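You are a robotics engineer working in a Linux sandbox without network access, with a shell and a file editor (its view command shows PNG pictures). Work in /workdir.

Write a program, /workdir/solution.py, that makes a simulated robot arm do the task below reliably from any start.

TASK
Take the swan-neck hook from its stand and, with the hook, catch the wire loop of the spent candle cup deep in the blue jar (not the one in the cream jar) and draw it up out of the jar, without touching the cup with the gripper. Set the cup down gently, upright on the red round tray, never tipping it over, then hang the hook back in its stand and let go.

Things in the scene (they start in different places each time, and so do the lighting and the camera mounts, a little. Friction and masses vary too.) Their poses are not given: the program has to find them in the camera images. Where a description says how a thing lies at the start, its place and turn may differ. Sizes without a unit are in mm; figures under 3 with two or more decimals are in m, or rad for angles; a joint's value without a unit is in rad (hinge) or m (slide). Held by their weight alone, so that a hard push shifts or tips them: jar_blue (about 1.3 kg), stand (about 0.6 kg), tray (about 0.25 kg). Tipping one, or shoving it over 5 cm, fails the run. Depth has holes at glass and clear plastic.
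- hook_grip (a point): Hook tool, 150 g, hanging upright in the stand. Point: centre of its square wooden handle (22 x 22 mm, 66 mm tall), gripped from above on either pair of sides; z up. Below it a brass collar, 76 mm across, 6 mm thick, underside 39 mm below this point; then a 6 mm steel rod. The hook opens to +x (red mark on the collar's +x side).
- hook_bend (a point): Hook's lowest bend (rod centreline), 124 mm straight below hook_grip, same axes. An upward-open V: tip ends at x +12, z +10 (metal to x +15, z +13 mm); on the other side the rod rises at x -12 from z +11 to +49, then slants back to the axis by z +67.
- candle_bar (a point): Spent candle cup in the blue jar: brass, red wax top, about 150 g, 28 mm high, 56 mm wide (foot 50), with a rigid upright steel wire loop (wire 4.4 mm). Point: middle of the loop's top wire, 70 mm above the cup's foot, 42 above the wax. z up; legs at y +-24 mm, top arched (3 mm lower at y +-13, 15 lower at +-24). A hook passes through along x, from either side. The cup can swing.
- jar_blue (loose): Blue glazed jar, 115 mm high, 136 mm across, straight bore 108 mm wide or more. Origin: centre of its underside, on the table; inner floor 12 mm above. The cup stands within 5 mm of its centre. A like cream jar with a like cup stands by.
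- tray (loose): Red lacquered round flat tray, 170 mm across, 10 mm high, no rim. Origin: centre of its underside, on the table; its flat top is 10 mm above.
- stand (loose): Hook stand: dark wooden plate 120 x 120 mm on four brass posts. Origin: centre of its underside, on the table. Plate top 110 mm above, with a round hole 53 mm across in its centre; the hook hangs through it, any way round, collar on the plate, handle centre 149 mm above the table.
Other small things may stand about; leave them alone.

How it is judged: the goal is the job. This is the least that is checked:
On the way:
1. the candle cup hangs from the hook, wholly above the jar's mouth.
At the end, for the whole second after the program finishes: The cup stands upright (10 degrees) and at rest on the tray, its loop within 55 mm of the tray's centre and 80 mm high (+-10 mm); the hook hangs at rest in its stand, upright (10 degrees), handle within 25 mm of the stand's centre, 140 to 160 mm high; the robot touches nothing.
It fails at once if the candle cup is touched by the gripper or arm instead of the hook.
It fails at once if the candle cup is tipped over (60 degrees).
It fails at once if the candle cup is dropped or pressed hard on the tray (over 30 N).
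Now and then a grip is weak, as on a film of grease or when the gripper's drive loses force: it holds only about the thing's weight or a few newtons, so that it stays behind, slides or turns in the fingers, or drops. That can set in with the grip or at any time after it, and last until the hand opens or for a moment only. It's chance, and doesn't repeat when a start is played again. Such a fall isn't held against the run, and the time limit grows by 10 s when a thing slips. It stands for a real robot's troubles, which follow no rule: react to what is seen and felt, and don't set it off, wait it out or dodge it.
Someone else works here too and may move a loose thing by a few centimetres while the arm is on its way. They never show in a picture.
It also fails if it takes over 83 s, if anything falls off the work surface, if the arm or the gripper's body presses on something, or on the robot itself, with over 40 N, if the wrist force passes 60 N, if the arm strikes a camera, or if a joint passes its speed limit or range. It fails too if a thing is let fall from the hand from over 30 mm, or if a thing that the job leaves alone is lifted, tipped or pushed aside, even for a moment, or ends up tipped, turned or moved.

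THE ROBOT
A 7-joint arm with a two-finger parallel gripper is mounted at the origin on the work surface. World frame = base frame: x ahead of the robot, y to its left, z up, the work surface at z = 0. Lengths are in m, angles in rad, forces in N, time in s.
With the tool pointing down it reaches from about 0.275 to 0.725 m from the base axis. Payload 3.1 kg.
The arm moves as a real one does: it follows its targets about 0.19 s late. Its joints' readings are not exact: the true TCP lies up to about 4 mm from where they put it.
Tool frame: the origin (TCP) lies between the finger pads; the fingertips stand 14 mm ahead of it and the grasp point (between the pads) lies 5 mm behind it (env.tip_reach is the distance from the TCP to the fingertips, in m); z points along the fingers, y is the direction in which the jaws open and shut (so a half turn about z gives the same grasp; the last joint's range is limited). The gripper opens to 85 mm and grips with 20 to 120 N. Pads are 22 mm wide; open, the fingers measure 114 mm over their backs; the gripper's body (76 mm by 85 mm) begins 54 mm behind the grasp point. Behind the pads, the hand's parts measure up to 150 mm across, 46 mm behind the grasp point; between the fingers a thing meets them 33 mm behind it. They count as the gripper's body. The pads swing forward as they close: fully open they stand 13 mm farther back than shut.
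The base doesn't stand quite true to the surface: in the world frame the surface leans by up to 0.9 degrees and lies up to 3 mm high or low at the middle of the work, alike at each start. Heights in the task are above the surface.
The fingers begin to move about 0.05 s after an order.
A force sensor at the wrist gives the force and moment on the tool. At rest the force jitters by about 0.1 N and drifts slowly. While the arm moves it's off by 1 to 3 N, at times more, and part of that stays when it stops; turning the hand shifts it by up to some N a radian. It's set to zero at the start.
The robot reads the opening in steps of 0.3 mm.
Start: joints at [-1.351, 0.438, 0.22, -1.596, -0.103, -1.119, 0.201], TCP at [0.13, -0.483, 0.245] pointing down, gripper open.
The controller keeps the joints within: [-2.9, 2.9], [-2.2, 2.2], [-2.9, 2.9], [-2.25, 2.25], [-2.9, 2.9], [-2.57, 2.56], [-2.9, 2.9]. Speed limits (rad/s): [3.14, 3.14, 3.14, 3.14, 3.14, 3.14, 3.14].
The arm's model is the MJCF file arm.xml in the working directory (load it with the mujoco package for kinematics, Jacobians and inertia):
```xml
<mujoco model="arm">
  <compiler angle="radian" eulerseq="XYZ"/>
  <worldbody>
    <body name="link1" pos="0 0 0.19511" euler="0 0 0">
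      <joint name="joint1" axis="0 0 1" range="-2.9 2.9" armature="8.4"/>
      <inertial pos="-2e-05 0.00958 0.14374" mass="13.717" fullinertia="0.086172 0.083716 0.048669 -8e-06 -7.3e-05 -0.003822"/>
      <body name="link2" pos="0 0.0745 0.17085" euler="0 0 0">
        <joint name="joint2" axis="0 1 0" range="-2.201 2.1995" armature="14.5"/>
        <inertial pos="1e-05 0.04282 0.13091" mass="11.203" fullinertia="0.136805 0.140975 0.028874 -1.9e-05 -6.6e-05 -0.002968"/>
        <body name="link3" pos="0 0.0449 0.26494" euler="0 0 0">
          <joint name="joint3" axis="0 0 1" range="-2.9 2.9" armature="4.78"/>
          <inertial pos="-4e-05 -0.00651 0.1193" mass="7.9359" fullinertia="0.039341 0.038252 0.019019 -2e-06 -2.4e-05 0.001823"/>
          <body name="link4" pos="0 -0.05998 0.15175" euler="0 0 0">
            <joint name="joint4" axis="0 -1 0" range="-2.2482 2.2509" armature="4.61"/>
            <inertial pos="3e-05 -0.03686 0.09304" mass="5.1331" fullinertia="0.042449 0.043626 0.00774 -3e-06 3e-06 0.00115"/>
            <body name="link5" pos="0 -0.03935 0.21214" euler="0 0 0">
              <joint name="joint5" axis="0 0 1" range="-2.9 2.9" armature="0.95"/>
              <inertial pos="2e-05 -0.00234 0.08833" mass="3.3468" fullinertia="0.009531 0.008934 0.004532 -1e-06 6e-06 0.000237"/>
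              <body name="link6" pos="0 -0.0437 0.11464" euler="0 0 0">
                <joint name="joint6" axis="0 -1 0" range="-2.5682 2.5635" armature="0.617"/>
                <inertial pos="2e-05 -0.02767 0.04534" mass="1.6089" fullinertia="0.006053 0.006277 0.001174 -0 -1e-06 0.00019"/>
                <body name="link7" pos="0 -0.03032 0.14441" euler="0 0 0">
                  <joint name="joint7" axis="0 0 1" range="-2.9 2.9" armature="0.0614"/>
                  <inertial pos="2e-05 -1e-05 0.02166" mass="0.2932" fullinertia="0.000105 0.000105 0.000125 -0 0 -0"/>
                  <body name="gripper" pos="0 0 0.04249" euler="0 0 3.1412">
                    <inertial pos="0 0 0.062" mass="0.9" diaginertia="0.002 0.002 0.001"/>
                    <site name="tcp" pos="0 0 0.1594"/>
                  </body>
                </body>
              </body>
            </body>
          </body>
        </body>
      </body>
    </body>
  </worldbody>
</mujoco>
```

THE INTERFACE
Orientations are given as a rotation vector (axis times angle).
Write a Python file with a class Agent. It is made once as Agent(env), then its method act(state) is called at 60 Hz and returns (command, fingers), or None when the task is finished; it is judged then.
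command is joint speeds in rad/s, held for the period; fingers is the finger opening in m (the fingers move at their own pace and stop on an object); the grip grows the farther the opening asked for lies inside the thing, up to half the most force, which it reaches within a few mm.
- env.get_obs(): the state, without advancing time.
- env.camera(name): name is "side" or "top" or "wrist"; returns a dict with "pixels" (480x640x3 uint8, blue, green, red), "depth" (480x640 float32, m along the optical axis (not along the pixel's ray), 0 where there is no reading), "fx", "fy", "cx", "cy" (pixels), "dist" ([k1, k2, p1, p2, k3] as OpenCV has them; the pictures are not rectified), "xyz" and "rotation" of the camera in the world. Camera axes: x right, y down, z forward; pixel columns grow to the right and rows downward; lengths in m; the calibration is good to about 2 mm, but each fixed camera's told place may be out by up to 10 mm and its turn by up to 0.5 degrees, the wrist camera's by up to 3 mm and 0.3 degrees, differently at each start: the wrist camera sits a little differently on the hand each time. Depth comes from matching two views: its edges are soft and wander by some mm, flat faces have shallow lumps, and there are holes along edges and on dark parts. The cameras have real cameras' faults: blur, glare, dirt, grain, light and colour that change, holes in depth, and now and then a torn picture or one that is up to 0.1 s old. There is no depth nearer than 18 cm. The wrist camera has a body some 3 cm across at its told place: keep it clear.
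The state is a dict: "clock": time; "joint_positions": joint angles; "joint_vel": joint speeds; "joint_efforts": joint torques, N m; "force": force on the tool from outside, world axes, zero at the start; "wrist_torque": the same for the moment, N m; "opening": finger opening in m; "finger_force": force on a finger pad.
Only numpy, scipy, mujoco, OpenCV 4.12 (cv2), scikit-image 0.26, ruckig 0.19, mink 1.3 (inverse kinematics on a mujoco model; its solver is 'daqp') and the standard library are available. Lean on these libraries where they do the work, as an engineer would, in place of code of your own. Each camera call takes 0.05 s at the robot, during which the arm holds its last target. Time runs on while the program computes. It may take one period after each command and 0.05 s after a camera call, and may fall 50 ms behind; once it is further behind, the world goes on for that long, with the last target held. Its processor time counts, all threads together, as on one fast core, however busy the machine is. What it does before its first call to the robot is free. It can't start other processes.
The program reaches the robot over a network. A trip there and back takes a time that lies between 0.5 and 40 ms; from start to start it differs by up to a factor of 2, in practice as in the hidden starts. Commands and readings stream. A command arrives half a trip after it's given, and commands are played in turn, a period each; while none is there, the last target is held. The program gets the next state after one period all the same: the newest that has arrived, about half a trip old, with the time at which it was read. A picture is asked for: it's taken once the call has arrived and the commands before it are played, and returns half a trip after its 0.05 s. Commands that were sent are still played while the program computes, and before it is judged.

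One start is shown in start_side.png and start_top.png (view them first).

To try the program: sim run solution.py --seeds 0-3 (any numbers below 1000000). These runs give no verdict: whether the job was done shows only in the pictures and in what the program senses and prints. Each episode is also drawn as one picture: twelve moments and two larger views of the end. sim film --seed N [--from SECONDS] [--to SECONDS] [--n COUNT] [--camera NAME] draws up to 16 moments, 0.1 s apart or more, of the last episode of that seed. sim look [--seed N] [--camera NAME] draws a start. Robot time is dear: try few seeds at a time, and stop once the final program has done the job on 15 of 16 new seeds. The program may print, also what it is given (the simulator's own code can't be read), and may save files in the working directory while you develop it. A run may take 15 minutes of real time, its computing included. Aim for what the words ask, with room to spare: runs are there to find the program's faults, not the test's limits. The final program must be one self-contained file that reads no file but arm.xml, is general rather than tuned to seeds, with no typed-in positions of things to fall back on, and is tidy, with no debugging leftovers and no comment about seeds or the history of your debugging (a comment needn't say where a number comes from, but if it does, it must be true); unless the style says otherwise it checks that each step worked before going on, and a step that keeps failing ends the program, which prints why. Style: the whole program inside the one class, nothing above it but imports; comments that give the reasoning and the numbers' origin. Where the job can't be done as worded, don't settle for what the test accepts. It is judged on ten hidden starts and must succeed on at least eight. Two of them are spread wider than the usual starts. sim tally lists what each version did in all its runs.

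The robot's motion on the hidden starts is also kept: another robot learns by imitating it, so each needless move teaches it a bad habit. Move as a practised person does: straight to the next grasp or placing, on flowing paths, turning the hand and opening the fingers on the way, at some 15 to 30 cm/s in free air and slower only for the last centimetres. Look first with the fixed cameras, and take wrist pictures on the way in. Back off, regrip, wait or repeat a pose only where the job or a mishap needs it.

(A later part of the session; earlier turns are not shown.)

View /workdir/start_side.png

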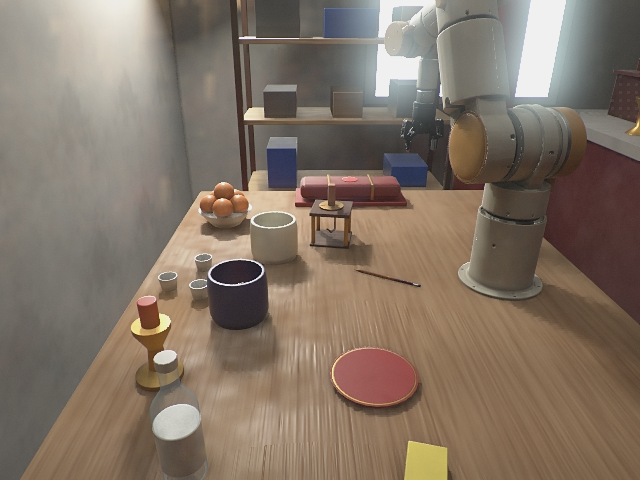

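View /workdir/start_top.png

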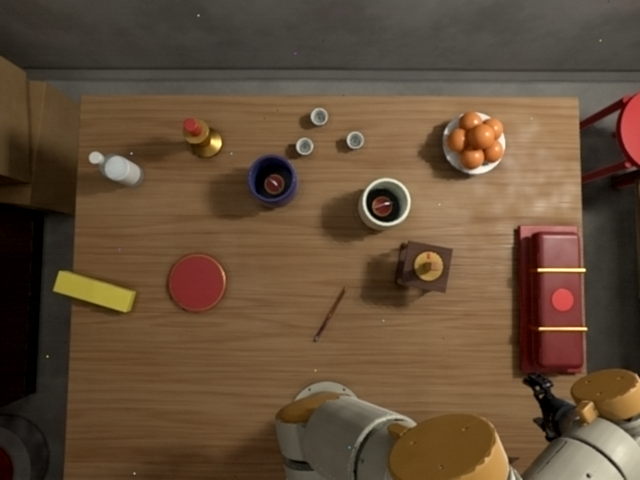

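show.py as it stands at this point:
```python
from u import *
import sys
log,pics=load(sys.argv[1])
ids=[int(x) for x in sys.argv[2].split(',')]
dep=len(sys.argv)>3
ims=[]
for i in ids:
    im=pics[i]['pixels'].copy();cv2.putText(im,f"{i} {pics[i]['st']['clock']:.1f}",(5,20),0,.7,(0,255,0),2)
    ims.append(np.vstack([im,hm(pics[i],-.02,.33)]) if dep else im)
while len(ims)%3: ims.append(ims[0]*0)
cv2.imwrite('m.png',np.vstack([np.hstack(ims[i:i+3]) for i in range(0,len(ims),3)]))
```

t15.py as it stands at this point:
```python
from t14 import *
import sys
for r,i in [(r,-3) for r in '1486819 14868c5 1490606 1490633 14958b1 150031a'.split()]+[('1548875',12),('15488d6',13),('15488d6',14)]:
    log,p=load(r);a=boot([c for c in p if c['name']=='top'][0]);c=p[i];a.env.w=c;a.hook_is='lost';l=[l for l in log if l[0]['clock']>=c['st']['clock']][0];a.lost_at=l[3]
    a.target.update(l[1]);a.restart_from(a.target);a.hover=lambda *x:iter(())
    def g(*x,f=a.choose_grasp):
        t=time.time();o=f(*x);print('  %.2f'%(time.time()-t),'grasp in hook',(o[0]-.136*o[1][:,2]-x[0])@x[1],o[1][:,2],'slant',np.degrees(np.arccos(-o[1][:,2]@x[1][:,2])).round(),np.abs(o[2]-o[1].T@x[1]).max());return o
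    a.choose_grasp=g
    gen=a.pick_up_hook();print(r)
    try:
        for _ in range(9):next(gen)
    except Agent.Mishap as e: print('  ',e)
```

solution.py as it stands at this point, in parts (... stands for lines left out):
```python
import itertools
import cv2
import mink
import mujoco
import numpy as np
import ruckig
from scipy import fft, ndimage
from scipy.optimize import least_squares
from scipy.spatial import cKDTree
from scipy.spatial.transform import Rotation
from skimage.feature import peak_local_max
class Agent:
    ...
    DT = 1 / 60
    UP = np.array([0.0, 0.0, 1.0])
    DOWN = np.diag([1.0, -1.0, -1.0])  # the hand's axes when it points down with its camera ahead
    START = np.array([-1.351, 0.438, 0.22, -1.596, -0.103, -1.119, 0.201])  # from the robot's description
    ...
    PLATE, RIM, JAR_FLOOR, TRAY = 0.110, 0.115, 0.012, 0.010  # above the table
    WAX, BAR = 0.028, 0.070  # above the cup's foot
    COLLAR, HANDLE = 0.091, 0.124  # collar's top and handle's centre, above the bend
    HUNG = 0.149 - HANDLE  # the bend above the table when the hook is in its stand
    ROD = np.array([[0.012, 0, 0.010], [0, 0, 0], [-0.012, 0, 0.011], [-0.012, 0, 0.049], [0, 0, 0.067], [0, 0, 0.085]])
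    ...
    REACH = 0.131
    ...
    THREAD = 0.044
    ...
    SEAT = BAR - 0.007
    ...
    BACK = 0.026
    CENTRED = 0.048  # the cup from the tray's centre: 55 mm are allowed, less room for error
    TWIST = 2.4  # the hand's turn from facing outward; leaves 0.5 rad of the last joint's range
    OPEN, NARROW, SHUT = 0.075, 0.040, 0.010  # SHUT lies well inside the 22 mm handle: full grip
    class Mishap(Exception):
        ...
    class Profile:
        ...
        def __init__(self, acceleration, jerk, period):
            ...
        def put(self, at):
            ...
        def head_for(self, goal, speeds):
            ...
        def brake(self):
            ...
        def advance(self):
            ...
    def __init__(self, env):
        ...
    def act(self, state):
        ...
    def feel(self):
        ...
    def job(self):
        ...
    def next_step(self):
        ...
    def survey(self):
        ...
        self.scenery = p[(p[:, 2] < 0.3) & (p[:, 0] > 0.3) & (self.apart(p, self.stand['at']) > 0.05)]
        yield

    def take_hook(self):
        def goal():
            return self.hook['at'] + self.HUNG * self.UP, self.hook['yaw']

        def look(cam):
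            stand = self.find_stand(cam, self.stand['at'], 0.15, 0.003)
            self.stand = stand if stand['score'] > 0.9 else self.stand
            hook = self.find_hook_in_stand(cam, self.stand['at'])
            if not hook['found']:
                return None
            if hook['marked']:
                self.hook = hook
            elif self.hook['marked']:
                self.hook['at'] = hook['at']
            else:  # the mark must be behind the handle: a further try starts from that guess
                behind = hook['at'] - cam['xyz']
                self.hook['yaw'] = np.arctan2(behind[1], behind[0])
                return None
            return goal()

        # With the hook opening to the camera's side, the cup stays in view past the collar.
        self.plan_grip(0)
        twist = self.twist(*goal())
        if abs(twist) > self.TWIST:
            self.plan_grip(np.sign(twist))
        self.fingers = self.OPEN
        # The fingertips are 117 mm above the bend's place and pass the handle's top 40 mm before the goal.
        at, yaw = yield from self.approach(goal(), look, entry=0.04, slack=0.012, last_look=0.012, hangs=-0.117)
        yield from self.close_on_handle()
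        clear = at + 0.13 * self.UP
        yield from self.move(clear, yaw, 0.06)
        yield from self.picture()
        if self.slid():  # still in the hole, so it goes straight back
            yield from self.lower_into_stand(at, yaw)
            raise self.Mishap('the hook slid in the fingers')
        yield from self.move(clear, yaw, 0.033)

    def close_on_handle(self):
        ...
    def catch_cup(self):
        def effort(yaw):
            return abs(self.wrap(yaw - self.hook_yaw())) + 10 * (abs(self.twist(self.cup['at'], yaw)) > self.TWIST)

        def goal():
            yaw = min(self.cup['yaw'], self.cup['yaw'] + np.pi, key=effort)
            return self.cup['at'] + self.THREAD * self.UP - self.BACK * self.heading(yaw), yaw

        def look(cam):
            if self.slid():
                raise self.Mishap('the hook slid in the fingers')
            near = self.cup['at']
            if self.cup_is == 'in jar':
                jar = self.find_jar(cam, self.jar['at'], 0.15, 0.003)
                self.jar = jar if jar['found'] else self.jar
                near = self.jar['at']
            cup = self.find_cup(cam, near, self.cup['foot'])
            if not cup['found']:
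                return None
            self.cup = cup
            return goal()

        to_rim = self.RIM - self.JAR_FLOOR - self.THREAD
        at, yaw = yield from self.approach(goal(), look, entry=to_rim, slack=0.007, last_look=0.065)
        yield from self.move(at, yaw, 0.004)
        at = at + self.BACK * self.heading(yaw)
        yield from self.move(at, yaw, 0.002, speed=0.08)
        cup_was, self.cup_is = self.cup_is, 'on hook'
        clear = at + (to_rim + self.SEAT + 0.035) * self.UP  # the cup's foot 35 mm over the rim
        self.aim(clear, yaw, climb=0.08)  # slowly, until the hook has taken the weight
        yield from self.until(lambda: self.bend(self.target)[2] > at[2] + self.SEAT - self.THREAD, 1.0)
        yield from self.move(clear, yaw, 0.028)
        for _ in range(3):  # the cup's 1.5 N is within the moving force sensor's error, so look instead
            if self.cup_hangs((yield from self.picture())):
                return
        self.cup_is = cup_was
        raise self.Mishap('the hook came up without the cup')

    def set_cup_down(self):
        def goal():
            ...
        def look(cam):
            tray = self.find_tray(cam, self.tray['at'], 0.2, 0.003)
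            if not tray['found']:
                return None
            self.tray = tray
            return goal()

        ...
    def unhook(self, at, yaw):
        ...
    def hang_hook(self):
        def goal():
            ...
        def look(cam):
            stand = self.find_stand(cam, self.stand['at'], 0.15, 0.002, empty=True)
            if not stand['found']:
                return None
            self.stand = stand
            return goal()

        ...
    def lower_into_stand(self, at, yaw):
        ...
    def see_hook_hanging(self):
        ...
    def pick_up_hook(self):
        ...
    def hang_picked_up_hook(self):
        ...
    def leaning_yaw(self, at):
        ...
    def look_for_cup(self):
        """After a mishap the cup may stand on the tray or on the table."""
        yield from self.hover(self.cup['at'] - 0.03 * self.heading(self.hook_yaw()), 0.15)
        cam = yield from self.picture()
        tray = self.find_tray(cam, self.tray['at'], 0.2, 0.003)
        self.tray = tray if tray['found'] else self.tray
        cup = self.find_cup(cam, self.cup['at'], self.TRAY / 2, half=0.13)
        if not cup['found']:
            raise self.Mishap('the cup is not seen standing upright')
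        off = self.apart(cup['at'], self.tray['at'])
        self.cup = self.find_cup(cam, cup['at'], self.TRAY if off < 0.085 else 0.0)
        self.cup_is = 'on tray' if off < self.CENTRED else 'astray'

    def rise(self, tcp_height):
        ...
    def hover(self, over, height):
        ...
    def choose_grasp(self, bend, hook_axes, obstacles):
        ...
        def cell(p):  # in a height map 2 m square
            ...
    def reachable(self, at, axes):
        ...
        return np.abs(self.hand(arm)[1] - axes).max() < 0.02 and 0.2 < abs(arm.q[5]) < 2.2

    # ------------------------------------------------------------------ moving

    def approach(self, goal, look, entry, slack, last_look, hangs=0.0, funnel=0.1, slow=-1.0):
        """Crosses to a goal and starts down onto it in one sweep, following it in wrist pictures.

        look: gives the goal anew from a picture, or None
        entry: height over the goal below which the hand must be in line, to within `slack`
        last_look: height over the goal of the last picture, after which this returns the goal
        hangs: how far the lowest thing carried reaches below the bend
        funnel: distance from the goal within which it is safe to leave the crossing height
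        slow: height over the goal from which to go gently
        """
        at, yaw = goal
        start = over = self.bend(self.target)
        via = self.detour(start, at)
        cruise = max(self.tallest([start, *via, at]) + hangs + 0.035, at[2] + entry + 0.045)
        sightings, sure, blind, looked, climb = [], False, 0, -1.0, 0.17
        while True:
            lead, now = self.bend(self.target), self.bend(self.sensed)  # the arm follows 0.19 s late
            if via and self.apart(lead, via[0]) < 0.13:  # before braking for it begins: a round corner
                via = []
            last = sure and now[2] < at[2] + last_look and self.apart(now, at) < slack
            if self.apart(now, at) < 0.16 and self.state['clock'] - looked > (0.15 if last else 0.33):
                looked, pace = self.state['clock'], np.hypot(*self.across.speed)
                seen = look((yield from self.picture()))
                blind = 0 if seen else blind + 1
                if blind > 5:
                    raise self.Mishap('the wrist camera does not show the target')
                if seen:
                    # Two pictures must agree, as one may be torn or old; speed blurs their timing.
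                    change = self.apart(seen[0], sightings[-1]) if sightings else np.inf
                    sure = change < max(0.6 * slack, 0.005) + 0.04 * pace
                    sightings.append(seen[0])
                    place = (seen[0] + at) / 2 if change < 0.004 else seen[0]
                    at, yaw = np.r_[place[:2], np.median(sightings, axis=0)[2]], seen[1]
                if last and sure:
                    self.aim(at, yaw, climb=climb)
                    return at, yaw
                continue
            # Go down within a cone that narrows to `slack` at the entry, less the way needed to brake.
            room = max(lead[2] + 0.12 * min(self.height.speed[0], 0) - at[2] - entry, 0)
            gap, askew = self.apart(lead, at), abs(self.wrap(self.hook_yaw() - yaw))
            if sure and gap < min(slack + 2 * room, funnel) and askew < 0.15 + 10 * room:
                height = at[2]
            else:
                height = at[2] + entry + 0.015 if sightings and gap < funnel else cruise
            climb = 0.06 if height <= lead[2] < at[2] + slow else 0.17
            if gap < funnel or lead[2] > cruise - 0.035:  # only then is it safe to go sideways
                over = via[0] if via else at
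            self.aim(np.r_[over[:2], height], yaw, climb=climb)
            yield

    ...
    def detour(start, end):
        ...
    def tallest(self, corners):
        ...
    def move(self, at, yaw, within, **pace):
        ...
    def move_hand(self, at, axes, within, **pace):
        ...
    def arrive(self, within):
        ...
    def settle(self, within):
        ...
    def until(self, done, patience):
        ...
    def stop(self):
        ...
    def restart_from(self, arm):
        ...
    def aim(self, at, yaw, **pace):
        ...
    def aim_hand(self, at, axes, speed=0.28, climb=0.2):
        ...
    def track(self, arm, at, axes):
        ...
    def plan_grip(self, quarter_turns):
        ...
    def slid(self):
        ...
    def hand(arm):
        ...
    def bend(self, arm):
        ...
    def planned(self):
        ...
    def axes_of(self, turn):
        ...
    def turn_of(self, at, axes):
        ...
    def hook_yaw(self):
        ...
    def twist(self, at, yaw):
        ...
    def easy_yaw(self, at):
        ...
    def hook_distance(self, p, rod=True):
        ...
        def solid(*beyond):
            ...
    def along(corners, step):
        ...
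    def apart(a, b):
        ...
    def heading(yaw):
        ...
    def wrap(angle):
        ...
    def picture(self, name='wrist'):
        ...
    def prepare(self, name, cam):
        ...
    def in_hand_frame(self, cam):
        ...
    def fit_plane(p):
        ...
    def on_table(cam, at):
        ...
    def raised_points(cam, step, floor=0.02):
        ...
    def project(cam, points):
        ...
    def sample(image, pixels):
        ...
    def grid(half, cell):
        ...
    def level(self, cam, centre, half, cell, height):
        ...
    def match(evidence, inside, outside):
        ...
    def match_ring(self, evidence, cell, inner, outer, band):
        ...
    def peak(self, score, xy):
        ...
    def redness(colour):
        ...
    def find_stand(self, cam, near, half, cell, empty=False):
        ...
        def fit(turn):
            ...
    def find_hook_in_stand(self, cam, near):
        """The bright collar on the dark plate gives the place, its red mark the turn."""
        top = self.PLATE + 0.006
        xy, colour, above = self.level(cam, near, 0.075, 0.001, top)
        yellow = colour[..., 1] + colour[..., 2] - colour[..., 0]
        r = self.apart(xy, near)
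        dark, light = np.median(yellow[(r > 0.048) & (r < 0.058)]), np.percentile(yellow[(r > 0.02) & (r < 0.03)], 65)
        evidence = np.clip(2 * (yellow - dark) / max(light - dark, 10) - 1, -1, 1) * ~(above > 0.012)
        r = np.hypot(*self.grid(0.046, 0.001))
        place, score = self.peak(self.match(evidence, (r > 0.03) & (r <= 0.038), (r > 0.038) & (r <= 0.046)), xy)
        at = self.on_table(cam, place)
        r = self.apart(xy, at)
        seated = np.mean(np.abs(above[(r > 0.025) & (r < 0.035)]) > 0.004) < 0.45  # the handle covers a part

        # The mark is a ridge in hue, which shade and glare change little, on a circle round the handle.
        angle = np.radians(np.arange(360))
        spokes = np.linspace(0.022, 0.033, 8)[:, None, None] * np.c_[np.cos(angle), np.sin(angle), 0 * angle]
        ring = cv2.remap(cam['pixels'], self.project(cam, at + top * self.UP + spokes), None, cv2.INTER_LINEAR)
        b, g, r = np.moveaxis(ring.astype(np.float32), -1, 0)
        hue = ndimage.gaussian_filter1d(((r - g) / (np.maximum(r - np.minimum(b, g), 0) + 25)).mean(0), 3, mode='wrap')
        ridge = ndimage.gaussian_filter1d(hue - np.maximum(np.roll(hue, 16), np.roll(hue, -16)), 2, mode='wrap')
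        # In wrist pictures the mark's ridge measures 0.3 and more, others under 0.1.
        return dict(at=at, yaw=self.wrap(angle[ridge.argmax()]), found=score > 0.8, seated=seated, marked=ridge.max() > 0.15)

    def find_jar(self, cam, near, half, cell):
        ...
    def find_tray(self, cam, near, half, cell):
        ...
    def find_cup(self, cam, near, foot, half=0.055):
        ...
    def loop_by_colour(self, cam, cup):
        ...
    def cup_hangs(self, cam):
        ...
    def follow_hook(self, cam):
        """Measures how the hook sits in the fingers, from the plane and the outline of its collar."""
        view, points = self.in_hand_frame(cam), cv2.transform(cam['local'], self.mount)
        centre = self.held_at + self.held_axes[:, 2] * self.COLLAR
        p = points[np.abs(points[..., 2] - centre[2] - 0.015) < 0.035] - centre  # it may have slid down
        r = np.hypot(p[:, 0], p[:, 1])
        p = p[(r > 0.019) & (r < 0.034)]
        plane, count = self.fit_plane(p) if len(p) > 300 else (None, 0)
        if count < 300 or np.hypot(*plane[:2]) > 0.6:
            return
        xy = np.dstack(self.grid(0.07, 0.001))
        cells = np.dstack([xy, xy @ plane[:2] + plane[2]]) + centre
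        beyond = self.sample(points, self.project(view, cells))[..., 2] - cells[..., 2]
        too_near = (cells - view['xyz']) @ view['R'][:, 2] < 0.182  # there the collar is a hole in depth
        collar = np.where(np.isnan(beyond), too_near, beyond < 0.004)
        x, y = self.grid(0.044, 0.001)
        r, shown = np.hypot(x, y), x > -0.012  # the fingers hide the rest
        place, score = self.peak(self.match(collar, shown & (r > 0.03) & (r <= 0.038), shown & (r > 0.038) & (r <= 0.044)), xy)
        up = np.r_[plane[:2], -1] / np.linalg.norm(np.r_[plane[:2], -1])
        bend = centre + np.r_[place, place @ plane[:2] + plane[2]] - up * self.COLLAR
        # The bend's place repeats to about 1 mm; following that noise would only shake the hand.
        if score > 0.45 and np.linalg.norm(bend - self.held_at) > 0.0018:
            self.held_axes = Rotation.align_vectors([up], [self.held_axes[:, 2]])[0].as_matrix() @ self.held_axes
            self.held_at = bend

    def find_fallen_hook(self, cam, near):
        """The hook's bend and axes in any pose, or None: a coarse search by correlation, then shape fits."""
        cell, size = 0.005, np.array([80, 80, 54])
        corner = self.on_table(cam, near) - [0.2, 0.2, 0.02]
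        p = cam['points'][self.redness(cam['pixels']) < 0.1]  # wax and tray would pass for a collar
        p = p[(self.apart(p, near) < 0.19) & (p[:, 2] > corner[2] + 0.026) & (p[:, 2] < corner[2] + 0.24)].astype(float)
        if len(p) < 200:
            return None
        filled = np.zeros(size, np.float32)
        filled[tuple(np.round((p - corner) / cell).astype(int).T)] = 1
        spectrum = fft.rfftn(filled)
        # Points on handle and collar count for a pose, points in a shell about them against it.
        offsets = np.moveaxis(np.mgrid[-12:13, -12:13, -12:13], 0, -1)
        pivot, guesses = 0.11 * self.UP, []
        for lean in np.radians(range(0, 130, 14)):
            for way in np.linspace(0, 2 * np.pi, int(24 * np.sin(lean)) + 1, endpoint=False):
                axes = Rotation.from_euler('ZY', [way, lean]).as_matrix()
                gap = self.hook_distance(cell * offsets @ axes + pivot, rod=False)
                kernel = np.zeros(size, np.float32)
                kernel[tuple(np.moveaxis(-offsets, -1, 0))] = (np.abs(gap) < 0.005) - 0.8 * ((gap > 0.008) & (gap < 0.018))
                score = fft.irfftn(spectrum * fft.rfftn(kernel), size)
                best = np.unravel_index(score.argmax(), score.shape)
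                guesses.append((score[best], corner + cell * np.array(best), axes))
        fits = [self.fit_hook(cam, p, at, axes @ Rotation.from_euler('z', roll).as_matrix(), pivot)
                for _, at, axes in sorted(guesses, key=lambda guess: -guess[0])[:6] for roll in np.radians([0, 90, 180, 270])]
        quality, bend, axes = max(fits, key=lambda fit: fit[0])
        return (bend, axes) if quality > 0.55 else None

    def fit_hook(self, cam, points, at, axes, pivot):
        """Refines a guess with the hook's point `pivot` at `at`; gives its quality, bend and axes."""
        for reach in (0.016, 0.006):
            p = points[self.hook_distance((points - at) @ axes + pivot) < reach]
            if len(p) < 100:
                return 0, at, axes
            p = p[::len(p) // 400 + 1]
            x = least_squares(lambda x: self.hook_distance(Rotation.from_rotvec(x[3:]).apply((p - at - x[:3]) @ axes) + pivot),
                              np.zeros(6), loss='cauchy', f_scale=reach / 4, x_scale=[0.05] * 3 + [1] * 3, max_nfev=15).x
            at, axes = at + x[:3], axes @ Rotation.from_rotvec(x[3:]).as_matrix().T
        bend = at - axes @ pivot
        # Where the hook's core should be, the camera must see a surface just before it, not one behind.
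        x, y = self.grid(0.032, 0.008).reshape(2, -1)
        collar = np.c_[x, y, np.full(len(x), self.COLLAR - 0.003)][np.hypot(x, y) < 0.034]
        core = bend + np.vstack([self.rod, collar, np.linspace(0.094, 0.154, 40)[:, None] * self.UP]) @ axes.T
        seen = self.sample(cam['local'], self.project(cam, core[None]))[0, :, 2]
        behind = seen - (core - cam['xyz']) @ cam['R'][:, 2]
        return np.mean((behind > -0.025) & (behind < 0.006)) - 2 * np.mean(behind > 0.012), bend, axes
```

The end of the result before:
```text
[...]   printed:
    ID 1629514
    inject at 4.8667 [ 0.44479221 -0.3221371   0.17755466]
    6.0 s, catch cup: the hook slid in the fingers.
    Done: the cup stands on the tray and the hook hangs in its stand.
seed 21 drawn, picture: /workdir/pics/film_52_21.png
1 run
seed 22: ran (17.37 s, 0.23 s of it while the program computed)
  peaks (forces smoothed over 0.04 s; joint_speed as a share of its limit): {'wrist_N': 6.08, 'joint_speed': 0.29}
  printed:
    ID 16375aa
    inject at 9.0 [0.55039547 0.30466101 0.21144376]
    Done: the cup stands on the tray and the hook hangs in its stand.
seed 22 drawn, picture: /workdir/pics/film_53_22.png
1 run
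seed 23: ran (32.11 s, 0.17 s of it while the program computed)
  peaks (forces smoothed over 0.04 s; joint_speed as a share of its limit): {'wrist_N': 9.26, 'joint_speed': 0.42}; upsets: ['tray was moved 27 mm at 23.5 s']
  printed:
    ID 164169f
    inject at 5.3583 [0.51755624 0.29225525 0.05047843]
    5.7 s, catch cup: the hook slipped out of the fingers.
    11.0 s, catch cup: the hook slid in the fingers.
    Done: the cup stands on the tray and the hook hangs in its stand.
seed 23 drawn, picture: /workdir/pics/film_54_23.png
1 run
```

```bash
cd /workdir; wc -l v2.py; sed -n '/PHASE catch/,$p' runs/162534d.txt | grep -v held | head -24| cut -c1-150; sed -n '/PHASE set_cup/,/PHASE hang/p' runs/162538f.txt | grep -v held | tail -12| cut -c1-150; grep -E "held|PHASE" runs/164169f.txt | cut -c1-110 | uniq -f1; grep -E "held|PHASE" runs/16375aa.txt | cut -c1-110 | uniq -f1;  python show.py 162534d 8,9,12 d
```

View /workdir/m.png

```text
706 v2.py
4.15 PHASE catch_cup
4.15    tallest 0.115
4.88 PIC 8 wrist [0.5408, -0.3827, 0.1689]
4.88    find_jar {found=False blue=0.012}
4.88    find_cup {at=[0.458, -0.32, 0.0132] foot=0.012 yaw=0.000 found=False}
5.22 PIC 9 wrist [0.5219, -0.2916, 0.1721]
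5.22    find_jar {at=[0.542, -0.245, 0.0026] found=True blue=0.113}
5.22    find_cup {at=[0.5285, -0.265, 0.0144] foot=0.012 yaw=0.000 found=False}
5.56 PIC 10 wrist [0.5032, -0.2454, 0.1725]
5.56    find_jar {at=[0.542, -0.242, 0.003] found=True blue=0.144}
5.56    find_cup {at=[0.5445, -0.249, 0.0149] foot=0.012 yaw=0.000 found=False}
5.89 PIC 11 wrist [0.5005, -0.2427, 0.1722]
5.89    find_jar {at=[0.539, -0.239, 0.0029] found=True blue=0.134}
5.89    find_cup {at=[0.5355, -0.244, 0.0149] foot=0.012 yaw=0.000 found=False}
6.23 PIC 12 wrist [0.4991, -0.2422, 0.169]
6.23    find_jar {at=[0.539, -0.239, 0.0029] found=True blue=0.134}
6.23    find_cup {at=[0.5355, -0.242, 0.0148] foot=0.012 yaw=0.000 found=False}
6.57 PIC 13 wrist [0.4986, -0.2424, 0.1675]
6.57    find_jar {at=[0.539, -0.239, 0.0029] found=True blue=0.125}
6.57    find_cup {at=[0.535, -0.2421, 0.0149] foot=0.012 yaw=0.000 found=False}
6.65 PHASE catch_cup
6.65    tallest 0.115
6.68 PIC 14 wrist [0.4985, -0.2425, 0.1674]
6.68    find_jar {at=[0.539, -0.239, 0.0029] found=True blue=0.120}
10.25 PIC 17 wrist [0.497, 0.2685, 0.1281]
10.25    find_tray {at=[0.496, 0.2645, 0.0036] score=0.935 found=True}
10.48 PIC 18 wrist [0.496, 0.2683, 0.0909]
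10.48    find_tray {at=[0.4945, 0.2645, 0.0036] score=0.904 found=True}
11.83 PIC 19 wrist [0.4806, 0.2376, 0.0962]
11.83    find_cup {at=[0.498, 0.2668, 0.0139] foot=0.010 yaw=-2.089 found=False}
11.93 PIC 20 wrist [0.4806, 0.2373, 0.1145]
11.93    find_cup {at=[0.498, 0.2663, 0.0138] foot=0.010 yaw=-2.138 found=False}
12.02 PIC 21 wrist [0.4819, 0.238, 0.1319]
12.02    find_cup {at=[0.4978, 0.2661, 0.0138] foot=0.010 yaw=-2.168 found=False}
12.02    cup_hangs False
12.52 PHASE hang_hook
0.00 PHASE survey
0.23 PHASE take_hook
5.46    held [-0.2102, -0.4716, 7.8693] [0.0023, 0.0052, -1.0]
5.59 PHASE catch_cup
6.17 PHASE pick_up_hook
7.21 PHASE take_hook
9.47    held [1.406, -1.9421, 0.3536] [0.0102, 0.003, -0.9999]
9.57 PHASE catch_cup
11.04    held [0.9954, -0.3981, 12.1327] [-0.0073, -0.003, -1.0]
11.64 PHASE hang_hook
13.06    held [0.9954, -0.3981, 12.1327] [-0.0073, -0.003, -1.0]
15.36 PHASE take_hook
17.66    held [1.6044, -1.7588, 0.2699] [0.0043, 0.0028, -1.0]
17.76 PHASE catch_cup
19.19    held [1.6044, -1.7588, 0.2699] [0.0043, 0.0028, -1.0]
21.67 PHASE set_cup_down
22.60    held [1.6044, -1.7588, 0.2699] [0.0043, 0.0028, -1.0]
26.06 PHASE hang_hook
28.32    held [1.6044, -1.7588, 0.2699] [0.0043, 0.0028, -1.0]
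0.00 PHASE survey
0.37 PHASE take_hook
3.23    held [2.7205, -1.0819, 0.0479] [0.0031, 0.0009, -1.0]
3.32 PHASE catch_cup
5.50    held [2.7205, -1.0819, 0.0479] [0.0031, 0.0009, -1.0]
7.92 PHASE set_cup_down
8.49    held [2.7205, -1.0819, 0.0479] [0.0031, 0.0009, -1.0]
9.17    held [-0.8527, -6.5907, 29.9102] [-0.0016, 0.0395, -0.9992]
9.50    held [1.0661, -6.1001, 29.8544] [-0.0117, 0.0341, -0.9994]
10.93 PHASE hang_hook
13.67    held [1.0661, -6.1001, 29.8544] [-0.0117, 0.0341, -0.9994]
```

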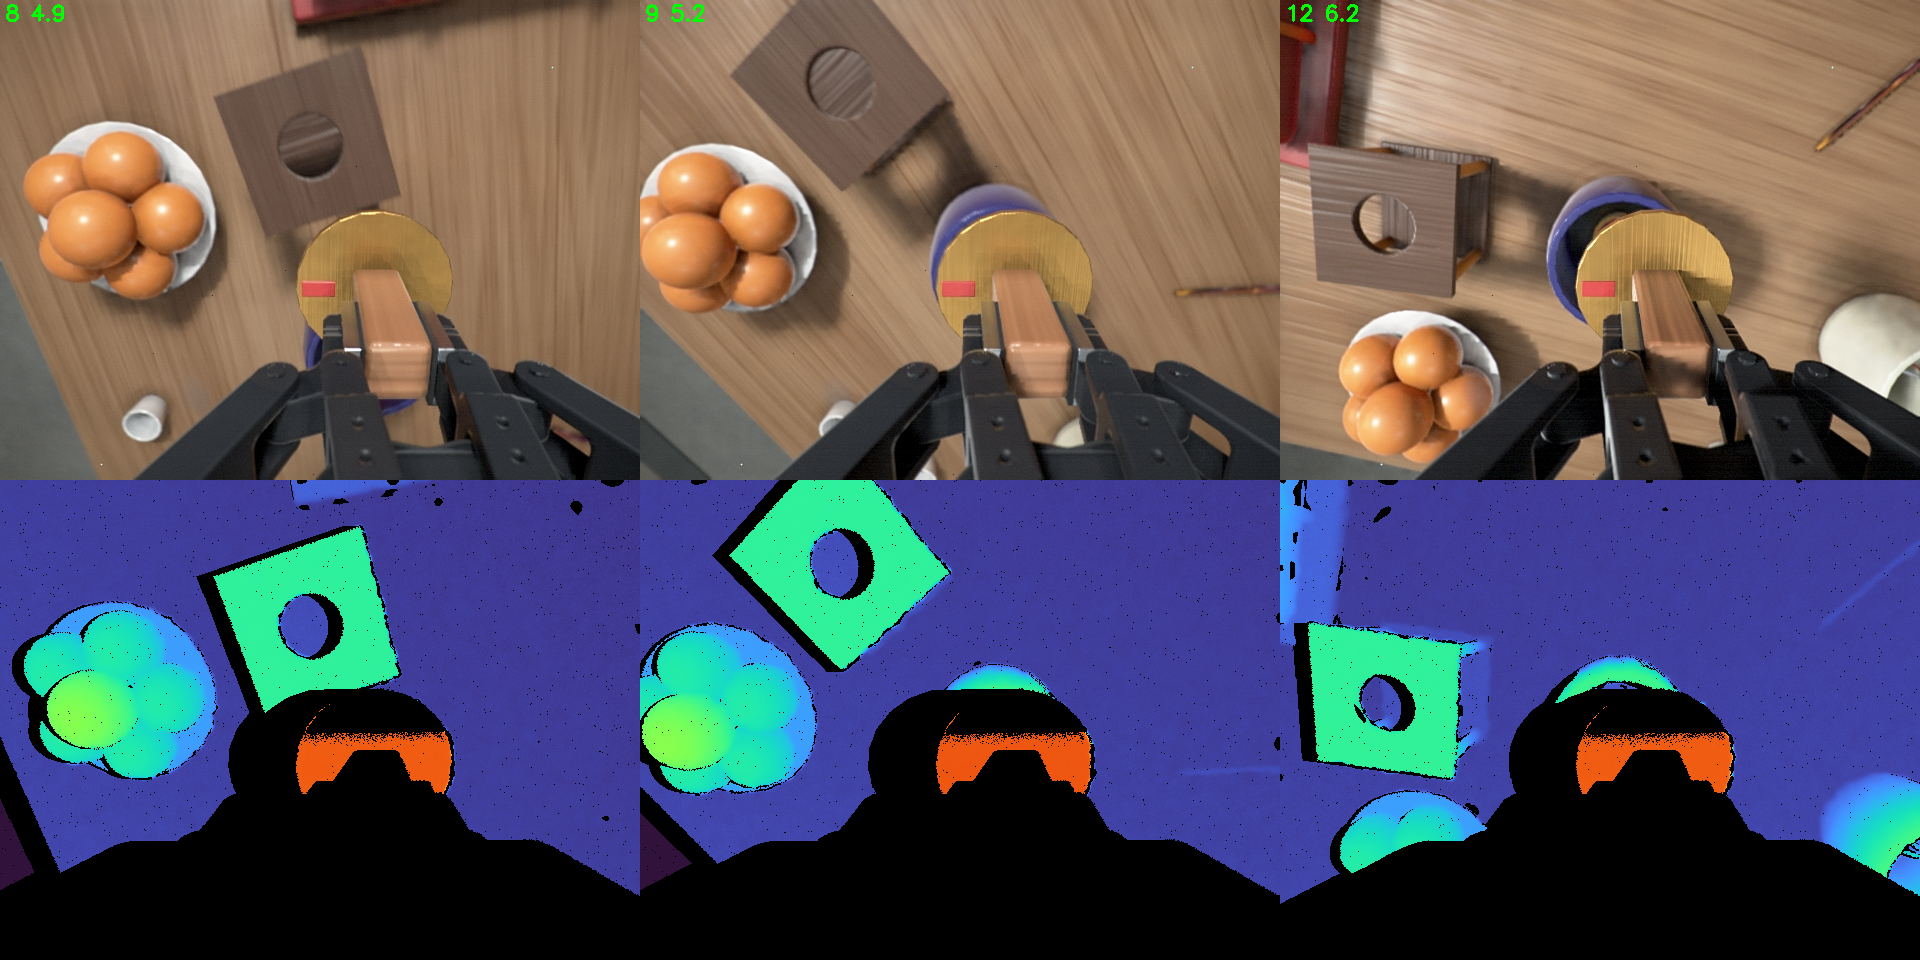

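```bash
cd /workdir; python - <<'E'
s=open('solution.py').read()
def rep(a,b,n=1):
    global s
    assert s.count(a)==n,(a,s.count(a))
    s=s.replace(a,b)
def cut(a,b,new=''):
    global s
    i=s.index(a);j=s.index(b,i);s=s[:i]+new+s[j:]
rep("self.approach(goal(), look","self.approach(goal, look",4)
cut("        def look(cam):\n            stand = self.find_stand(cam, self.stand['at'], 0.15, 0.003)","        # With the hook opening",'''        def look(cam):
            stand = self.find_stand(cam, self.stand['at'], 0.15, 0.003)
            self.stand = stand if stand['found'] else self.stand
            hook = self.find_hook_in_stand(cam, self.stand['at'])
            if not hook['found']:
                return False
            if hook['marked']:
                self.hook = hook
            elif self.hook['marked']:
                self.hook['at'] = hook['at']
            else:  # the mark may be behind the handle: a further try starts from that guess
                behind = hook['at'] - cam['xyz']
                self.hook['at'], self.hook['yaw'] = hook['at'], np.arctan2(behind[1], behind[0])
            return self.hook['marked']

''')
cut("            near = self.cup['at']\n","        to_rim =",'''            if self.cup_is == 'in jar' and (jar := self.find_jar(cam, self.jar['at'], 0.15, 0.003))['found']:
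                self.jar = jar
                if self.apart(self.cup['at'], jar['at']) > 0.012:  # the jar has been moved, and the cup with it
                    self.cup['at'] = jar['at'] + self.JAR_FLOOR * self.UP
            cup = self.find_cup(cam, self.cup['at'], self.cup['foot'])
            self.cup = cup if cup['found'] else self.cup
            return cup['found']

''')
rep('''            if not tray['found']:
                return None
            self.tray = tray
            return goal()
''','''            self.tray = tray if tray['found'] else self.tray
            return tray['found']
''')
rep('''            if not stand['found']:
                return None
            self.stand = stand
            return goal()
''','''            self.stand = stand if stand['found'] else self.stand
            return stand['found']
''')
rep("        look: gives the goal anew from a picture, or None\n","        goal: gives the bend's place and the hook's yaw from what is known\n        look: brings that up to date from a picture, and tells whether it showed the thing\n")
rep("        at, yaw = goal\n","        at, yaw = goal()\n")
cut("                seen = look((yield","                if last and sure:",'''                if look((yield from self.picture())):
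                    # Two pictures must agree, as one may be torn or old; speed blurs their timing.
                    seen, yaw = goal()
                    change = self.apart(seen, sightings[-1]) if sightings else np.inf
                    sure, blind = change < max(0.6 * slack, 0.005) + 0.04 * pace, 0 if sightings else blind
                    sightings.append(seen)
                    place = (seen + at) / 2 if change < 0.004 else seen
                    at = np.r_[place[:2], np.median(sightings, axis=0)[2]]
                elif not sure and self.apart(now, over) < 0.05:
                    at, blind = np.r_[goal()[0][:2], at[2]], blind + 1
                    if blind > 7:
                        raise self.Mishap('the wrist camera does not show the target')
''')
rep('''                over = via[0] if via else at
''','''                # If the hand hides the thing, it draws back so that the camera sees past the collar.
                over = via[0] if via else at - (0.05 if blind > 1 else 0) * self.planned()[1][:, 0]
''')
rep('''        place, score = self.peak(self.match(collar, shown & (r > 0.03) & (r <= 0.038), shown & (r > 0.038) & (r <= 0.044)), xy)
''','''        edge, beside = shown & (r > 0.03) & (r <= 0.038), shown & (r > 0.038) & (r <= 0.044)
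        place, score = self.peak(self.match(collar, edge, beside), xy)
''')
rep('''        return dict(at=at, yaw=self.wrap(angle[ridge.argmax()]), found=score > 0.8, seated=seated, marked=ridge.max() > 0.15)
''','''        marked = ridge.max() > 0.15
        return dict(at=at, yaw=self.wrap(angle[ridge.argmax()]), found=score > 0.8, seated=seated, marked=marked)
''')
rep('''        fits = [self.fit_hook(cam, p, at, axes @ Rotation.from_euler('z', roll).as_matrix(), pivot)
                for _, at, axes in sorted(guesses, key=lambda guess: -guess[0])[:6] for roll in np.radians([0, 90, 180, 270])]
''','''        guesses.sort(key=lambda guess: -guess[0])
        rolls = Rotation.from_euler('z', [[0], [90], [180], [270]], degrees=True).as_matrix()
        fits = [self.fit_hook(cam, p, at, axes @ roll, pivot) for _, at, axes in guesses[:6] for roll in rolls]
''')
cut("        for reach in (0.016, 0.006):","            at, axes = at + x[:3]",'''        def gaps(change):  # a shift and a turn
            return self.hook_distance(Rotation.from_rotvec(change[3:]).apply((p - at - change[:3]) @ axes) + pivot)

        for reach in (0.016, 0.006):
            p = points[self.hook_distance((points - at) @ axes + pivot) < reach]
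            if len(p) < 100:
                return 0, at, axes
            p = p[::len(p) // 400 + 1]
            x = least_squares(gaps, np.zeros(6), loss='cauchy', f_scale=reach / 4, x_scale=[0.05] * 3 + [1] * 3, max_nfev=15).x
'''.replace(", x_scale=[0.05] * 3 + [1] * 3, max_nfev=15).x",",\n                              x_scale=[0.05] * 3 + [1] * 3, max_nfev=15).x"))
open('solution.py','w').write(s)
E
awk 'length>124{print FILENAME": "FNR": "length}' solution.py; python t15.py | grep -c grasp; sed -n '/def approach/,/def detour/p' solution.py
cat solution.py devtail.py > dev_q2.py; sed -n '/^_s=Agent.survey/,$p' dev_q.py | sed 's/1 if int(s.id\[-1\],16)%2 else -1/1/' >> dev_q2.py; sim run dev_q2.py --seeds 20
```

```text
8
    def approach(self, goal, look, entry, slack, last_look, hangs=0.0, funnel=0.1, slow=-1.0):
        """Crosses to a goal and starts down onto it in one sweep, following it in wrist pictures.

        goal: gives the bend's place and the hook's yaw from what is known
        look: brings that up to date from a picture, and tells whether it showed the thing
        entry: height over the goal below which the hand must be in line, to within `slack`
        last_look: height over the goal of the last picture, after which this returns the goal
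        hangs: how far the lowest thing carried reaches below the bend
        funnel: distance from the goal within which it is safe to leave the crossing height
        slow: height over the goal from which to go gently
        """
        at, yaw = goal()
        start = over = self.bend(self.target)
        via = self.detour(start, at)
        cruise = max(self.tallest([start, *via, at]) + hangs + 0.035, at[2] + entry + 0.045)
        sightings, sure, blind, looked, climb = [], False, 0, -1.0, 0.17
        while True:
            lead, now = self.bend(self.target), self.bend(self.sensed)  # the arm follows 0.19 s late
            if via and self.apart(lead, via[0]) < 0.13:  # before braking for it begins: a round corner
                via = []
            last = sure and now[2] < at[2] + last_look and self.apart(now, at) < slack
            if self.apart(now, at) < 0.16 and self.state['clock'] - looked > (0.15 if last else 0.33):
                looked, pace = self.state['clock'], np.hypot(*self.across.speed)
                if look((yield from self.picture())):
                    # Two pictures must agree, as one may be torn or old; speed blurs their timing.
                    seen, yaw = goal()
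                    change = self.apart(seen, sightings[-1]) if sightings else np.inf
                    sure, blind = change < max(0.6 * slack, 0.005) + 0.04 * pace, 0 if sightings else blind
                    sightings.append(seen)
                    place = (seen + at) / 2 if change < 0.004 else seen
                    at = np.r_[place[:2], np.median(sightings, axis=0)[2]]
                elif not sure and self.apart(now, over) < 0.05:
                    at, blind = np.r_[goal()[0][:2], at[2]], blind + 1
                    if blind > 7:
                        raise self.Mishap('the wrist camera does not show the target')
                if last and sure:
                    self.aim(at, yaw, climb=climb)
                    return at, yaw
                continue
            # Go down within a cone that narrows to `slack` at the entry, less the way needed to brake.
            room = max(lead[2] + 0.12 * min(self.height.speed[0], 0) - at[2] - entry, 0)
            gap, askew = self.apart(lead, at), abs(self.wrap(self.hook_yaw() - yaw))
            if sure and gap < min(slack + 2 * room, funnel) and askew < 0.15 + 10 * room:
                height = at[2]
            else:
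                height = at[2] + entry + 0.015 if sightings and gap < funnel else cruise
            climb = 0.06 if height <= lead[2] < at[2] + slow else 0.17
            if gap < funnel or lead[2] > cruise - 0.035:  # only then is it safe to go sideways
                # If the hand hides the thing, it draws back so that the camera sees past the collar.
                over = via[0] if via else at - (0.05 if blind > 1 else 0) * self.planned()[1][:, 0]
            self.aim(np.r_[over[:2], height], yaw, climb=climb)
            yield

    @staticmethod
    def detour(start, end):
seed 20: ran (28.73 s, 0.16 s of it while the program computed)
  peaks (forces smoothed over 0.04 s; joint_speed as a share of its limit): {'wrist_N': 6.0, 'joint_speed': 0.53}; upsets: ['tray was moved 26 mm at 15.1 s']
  printed:
    ID 165726e
    17.8 s, set cup down: the cup is not seen standing on the tray.
    Done: the cup stands on the tray and the hook hangs in its stand.
seed 20 drawn, picture: /workdir/pics/film_55_20.png
1 run
```

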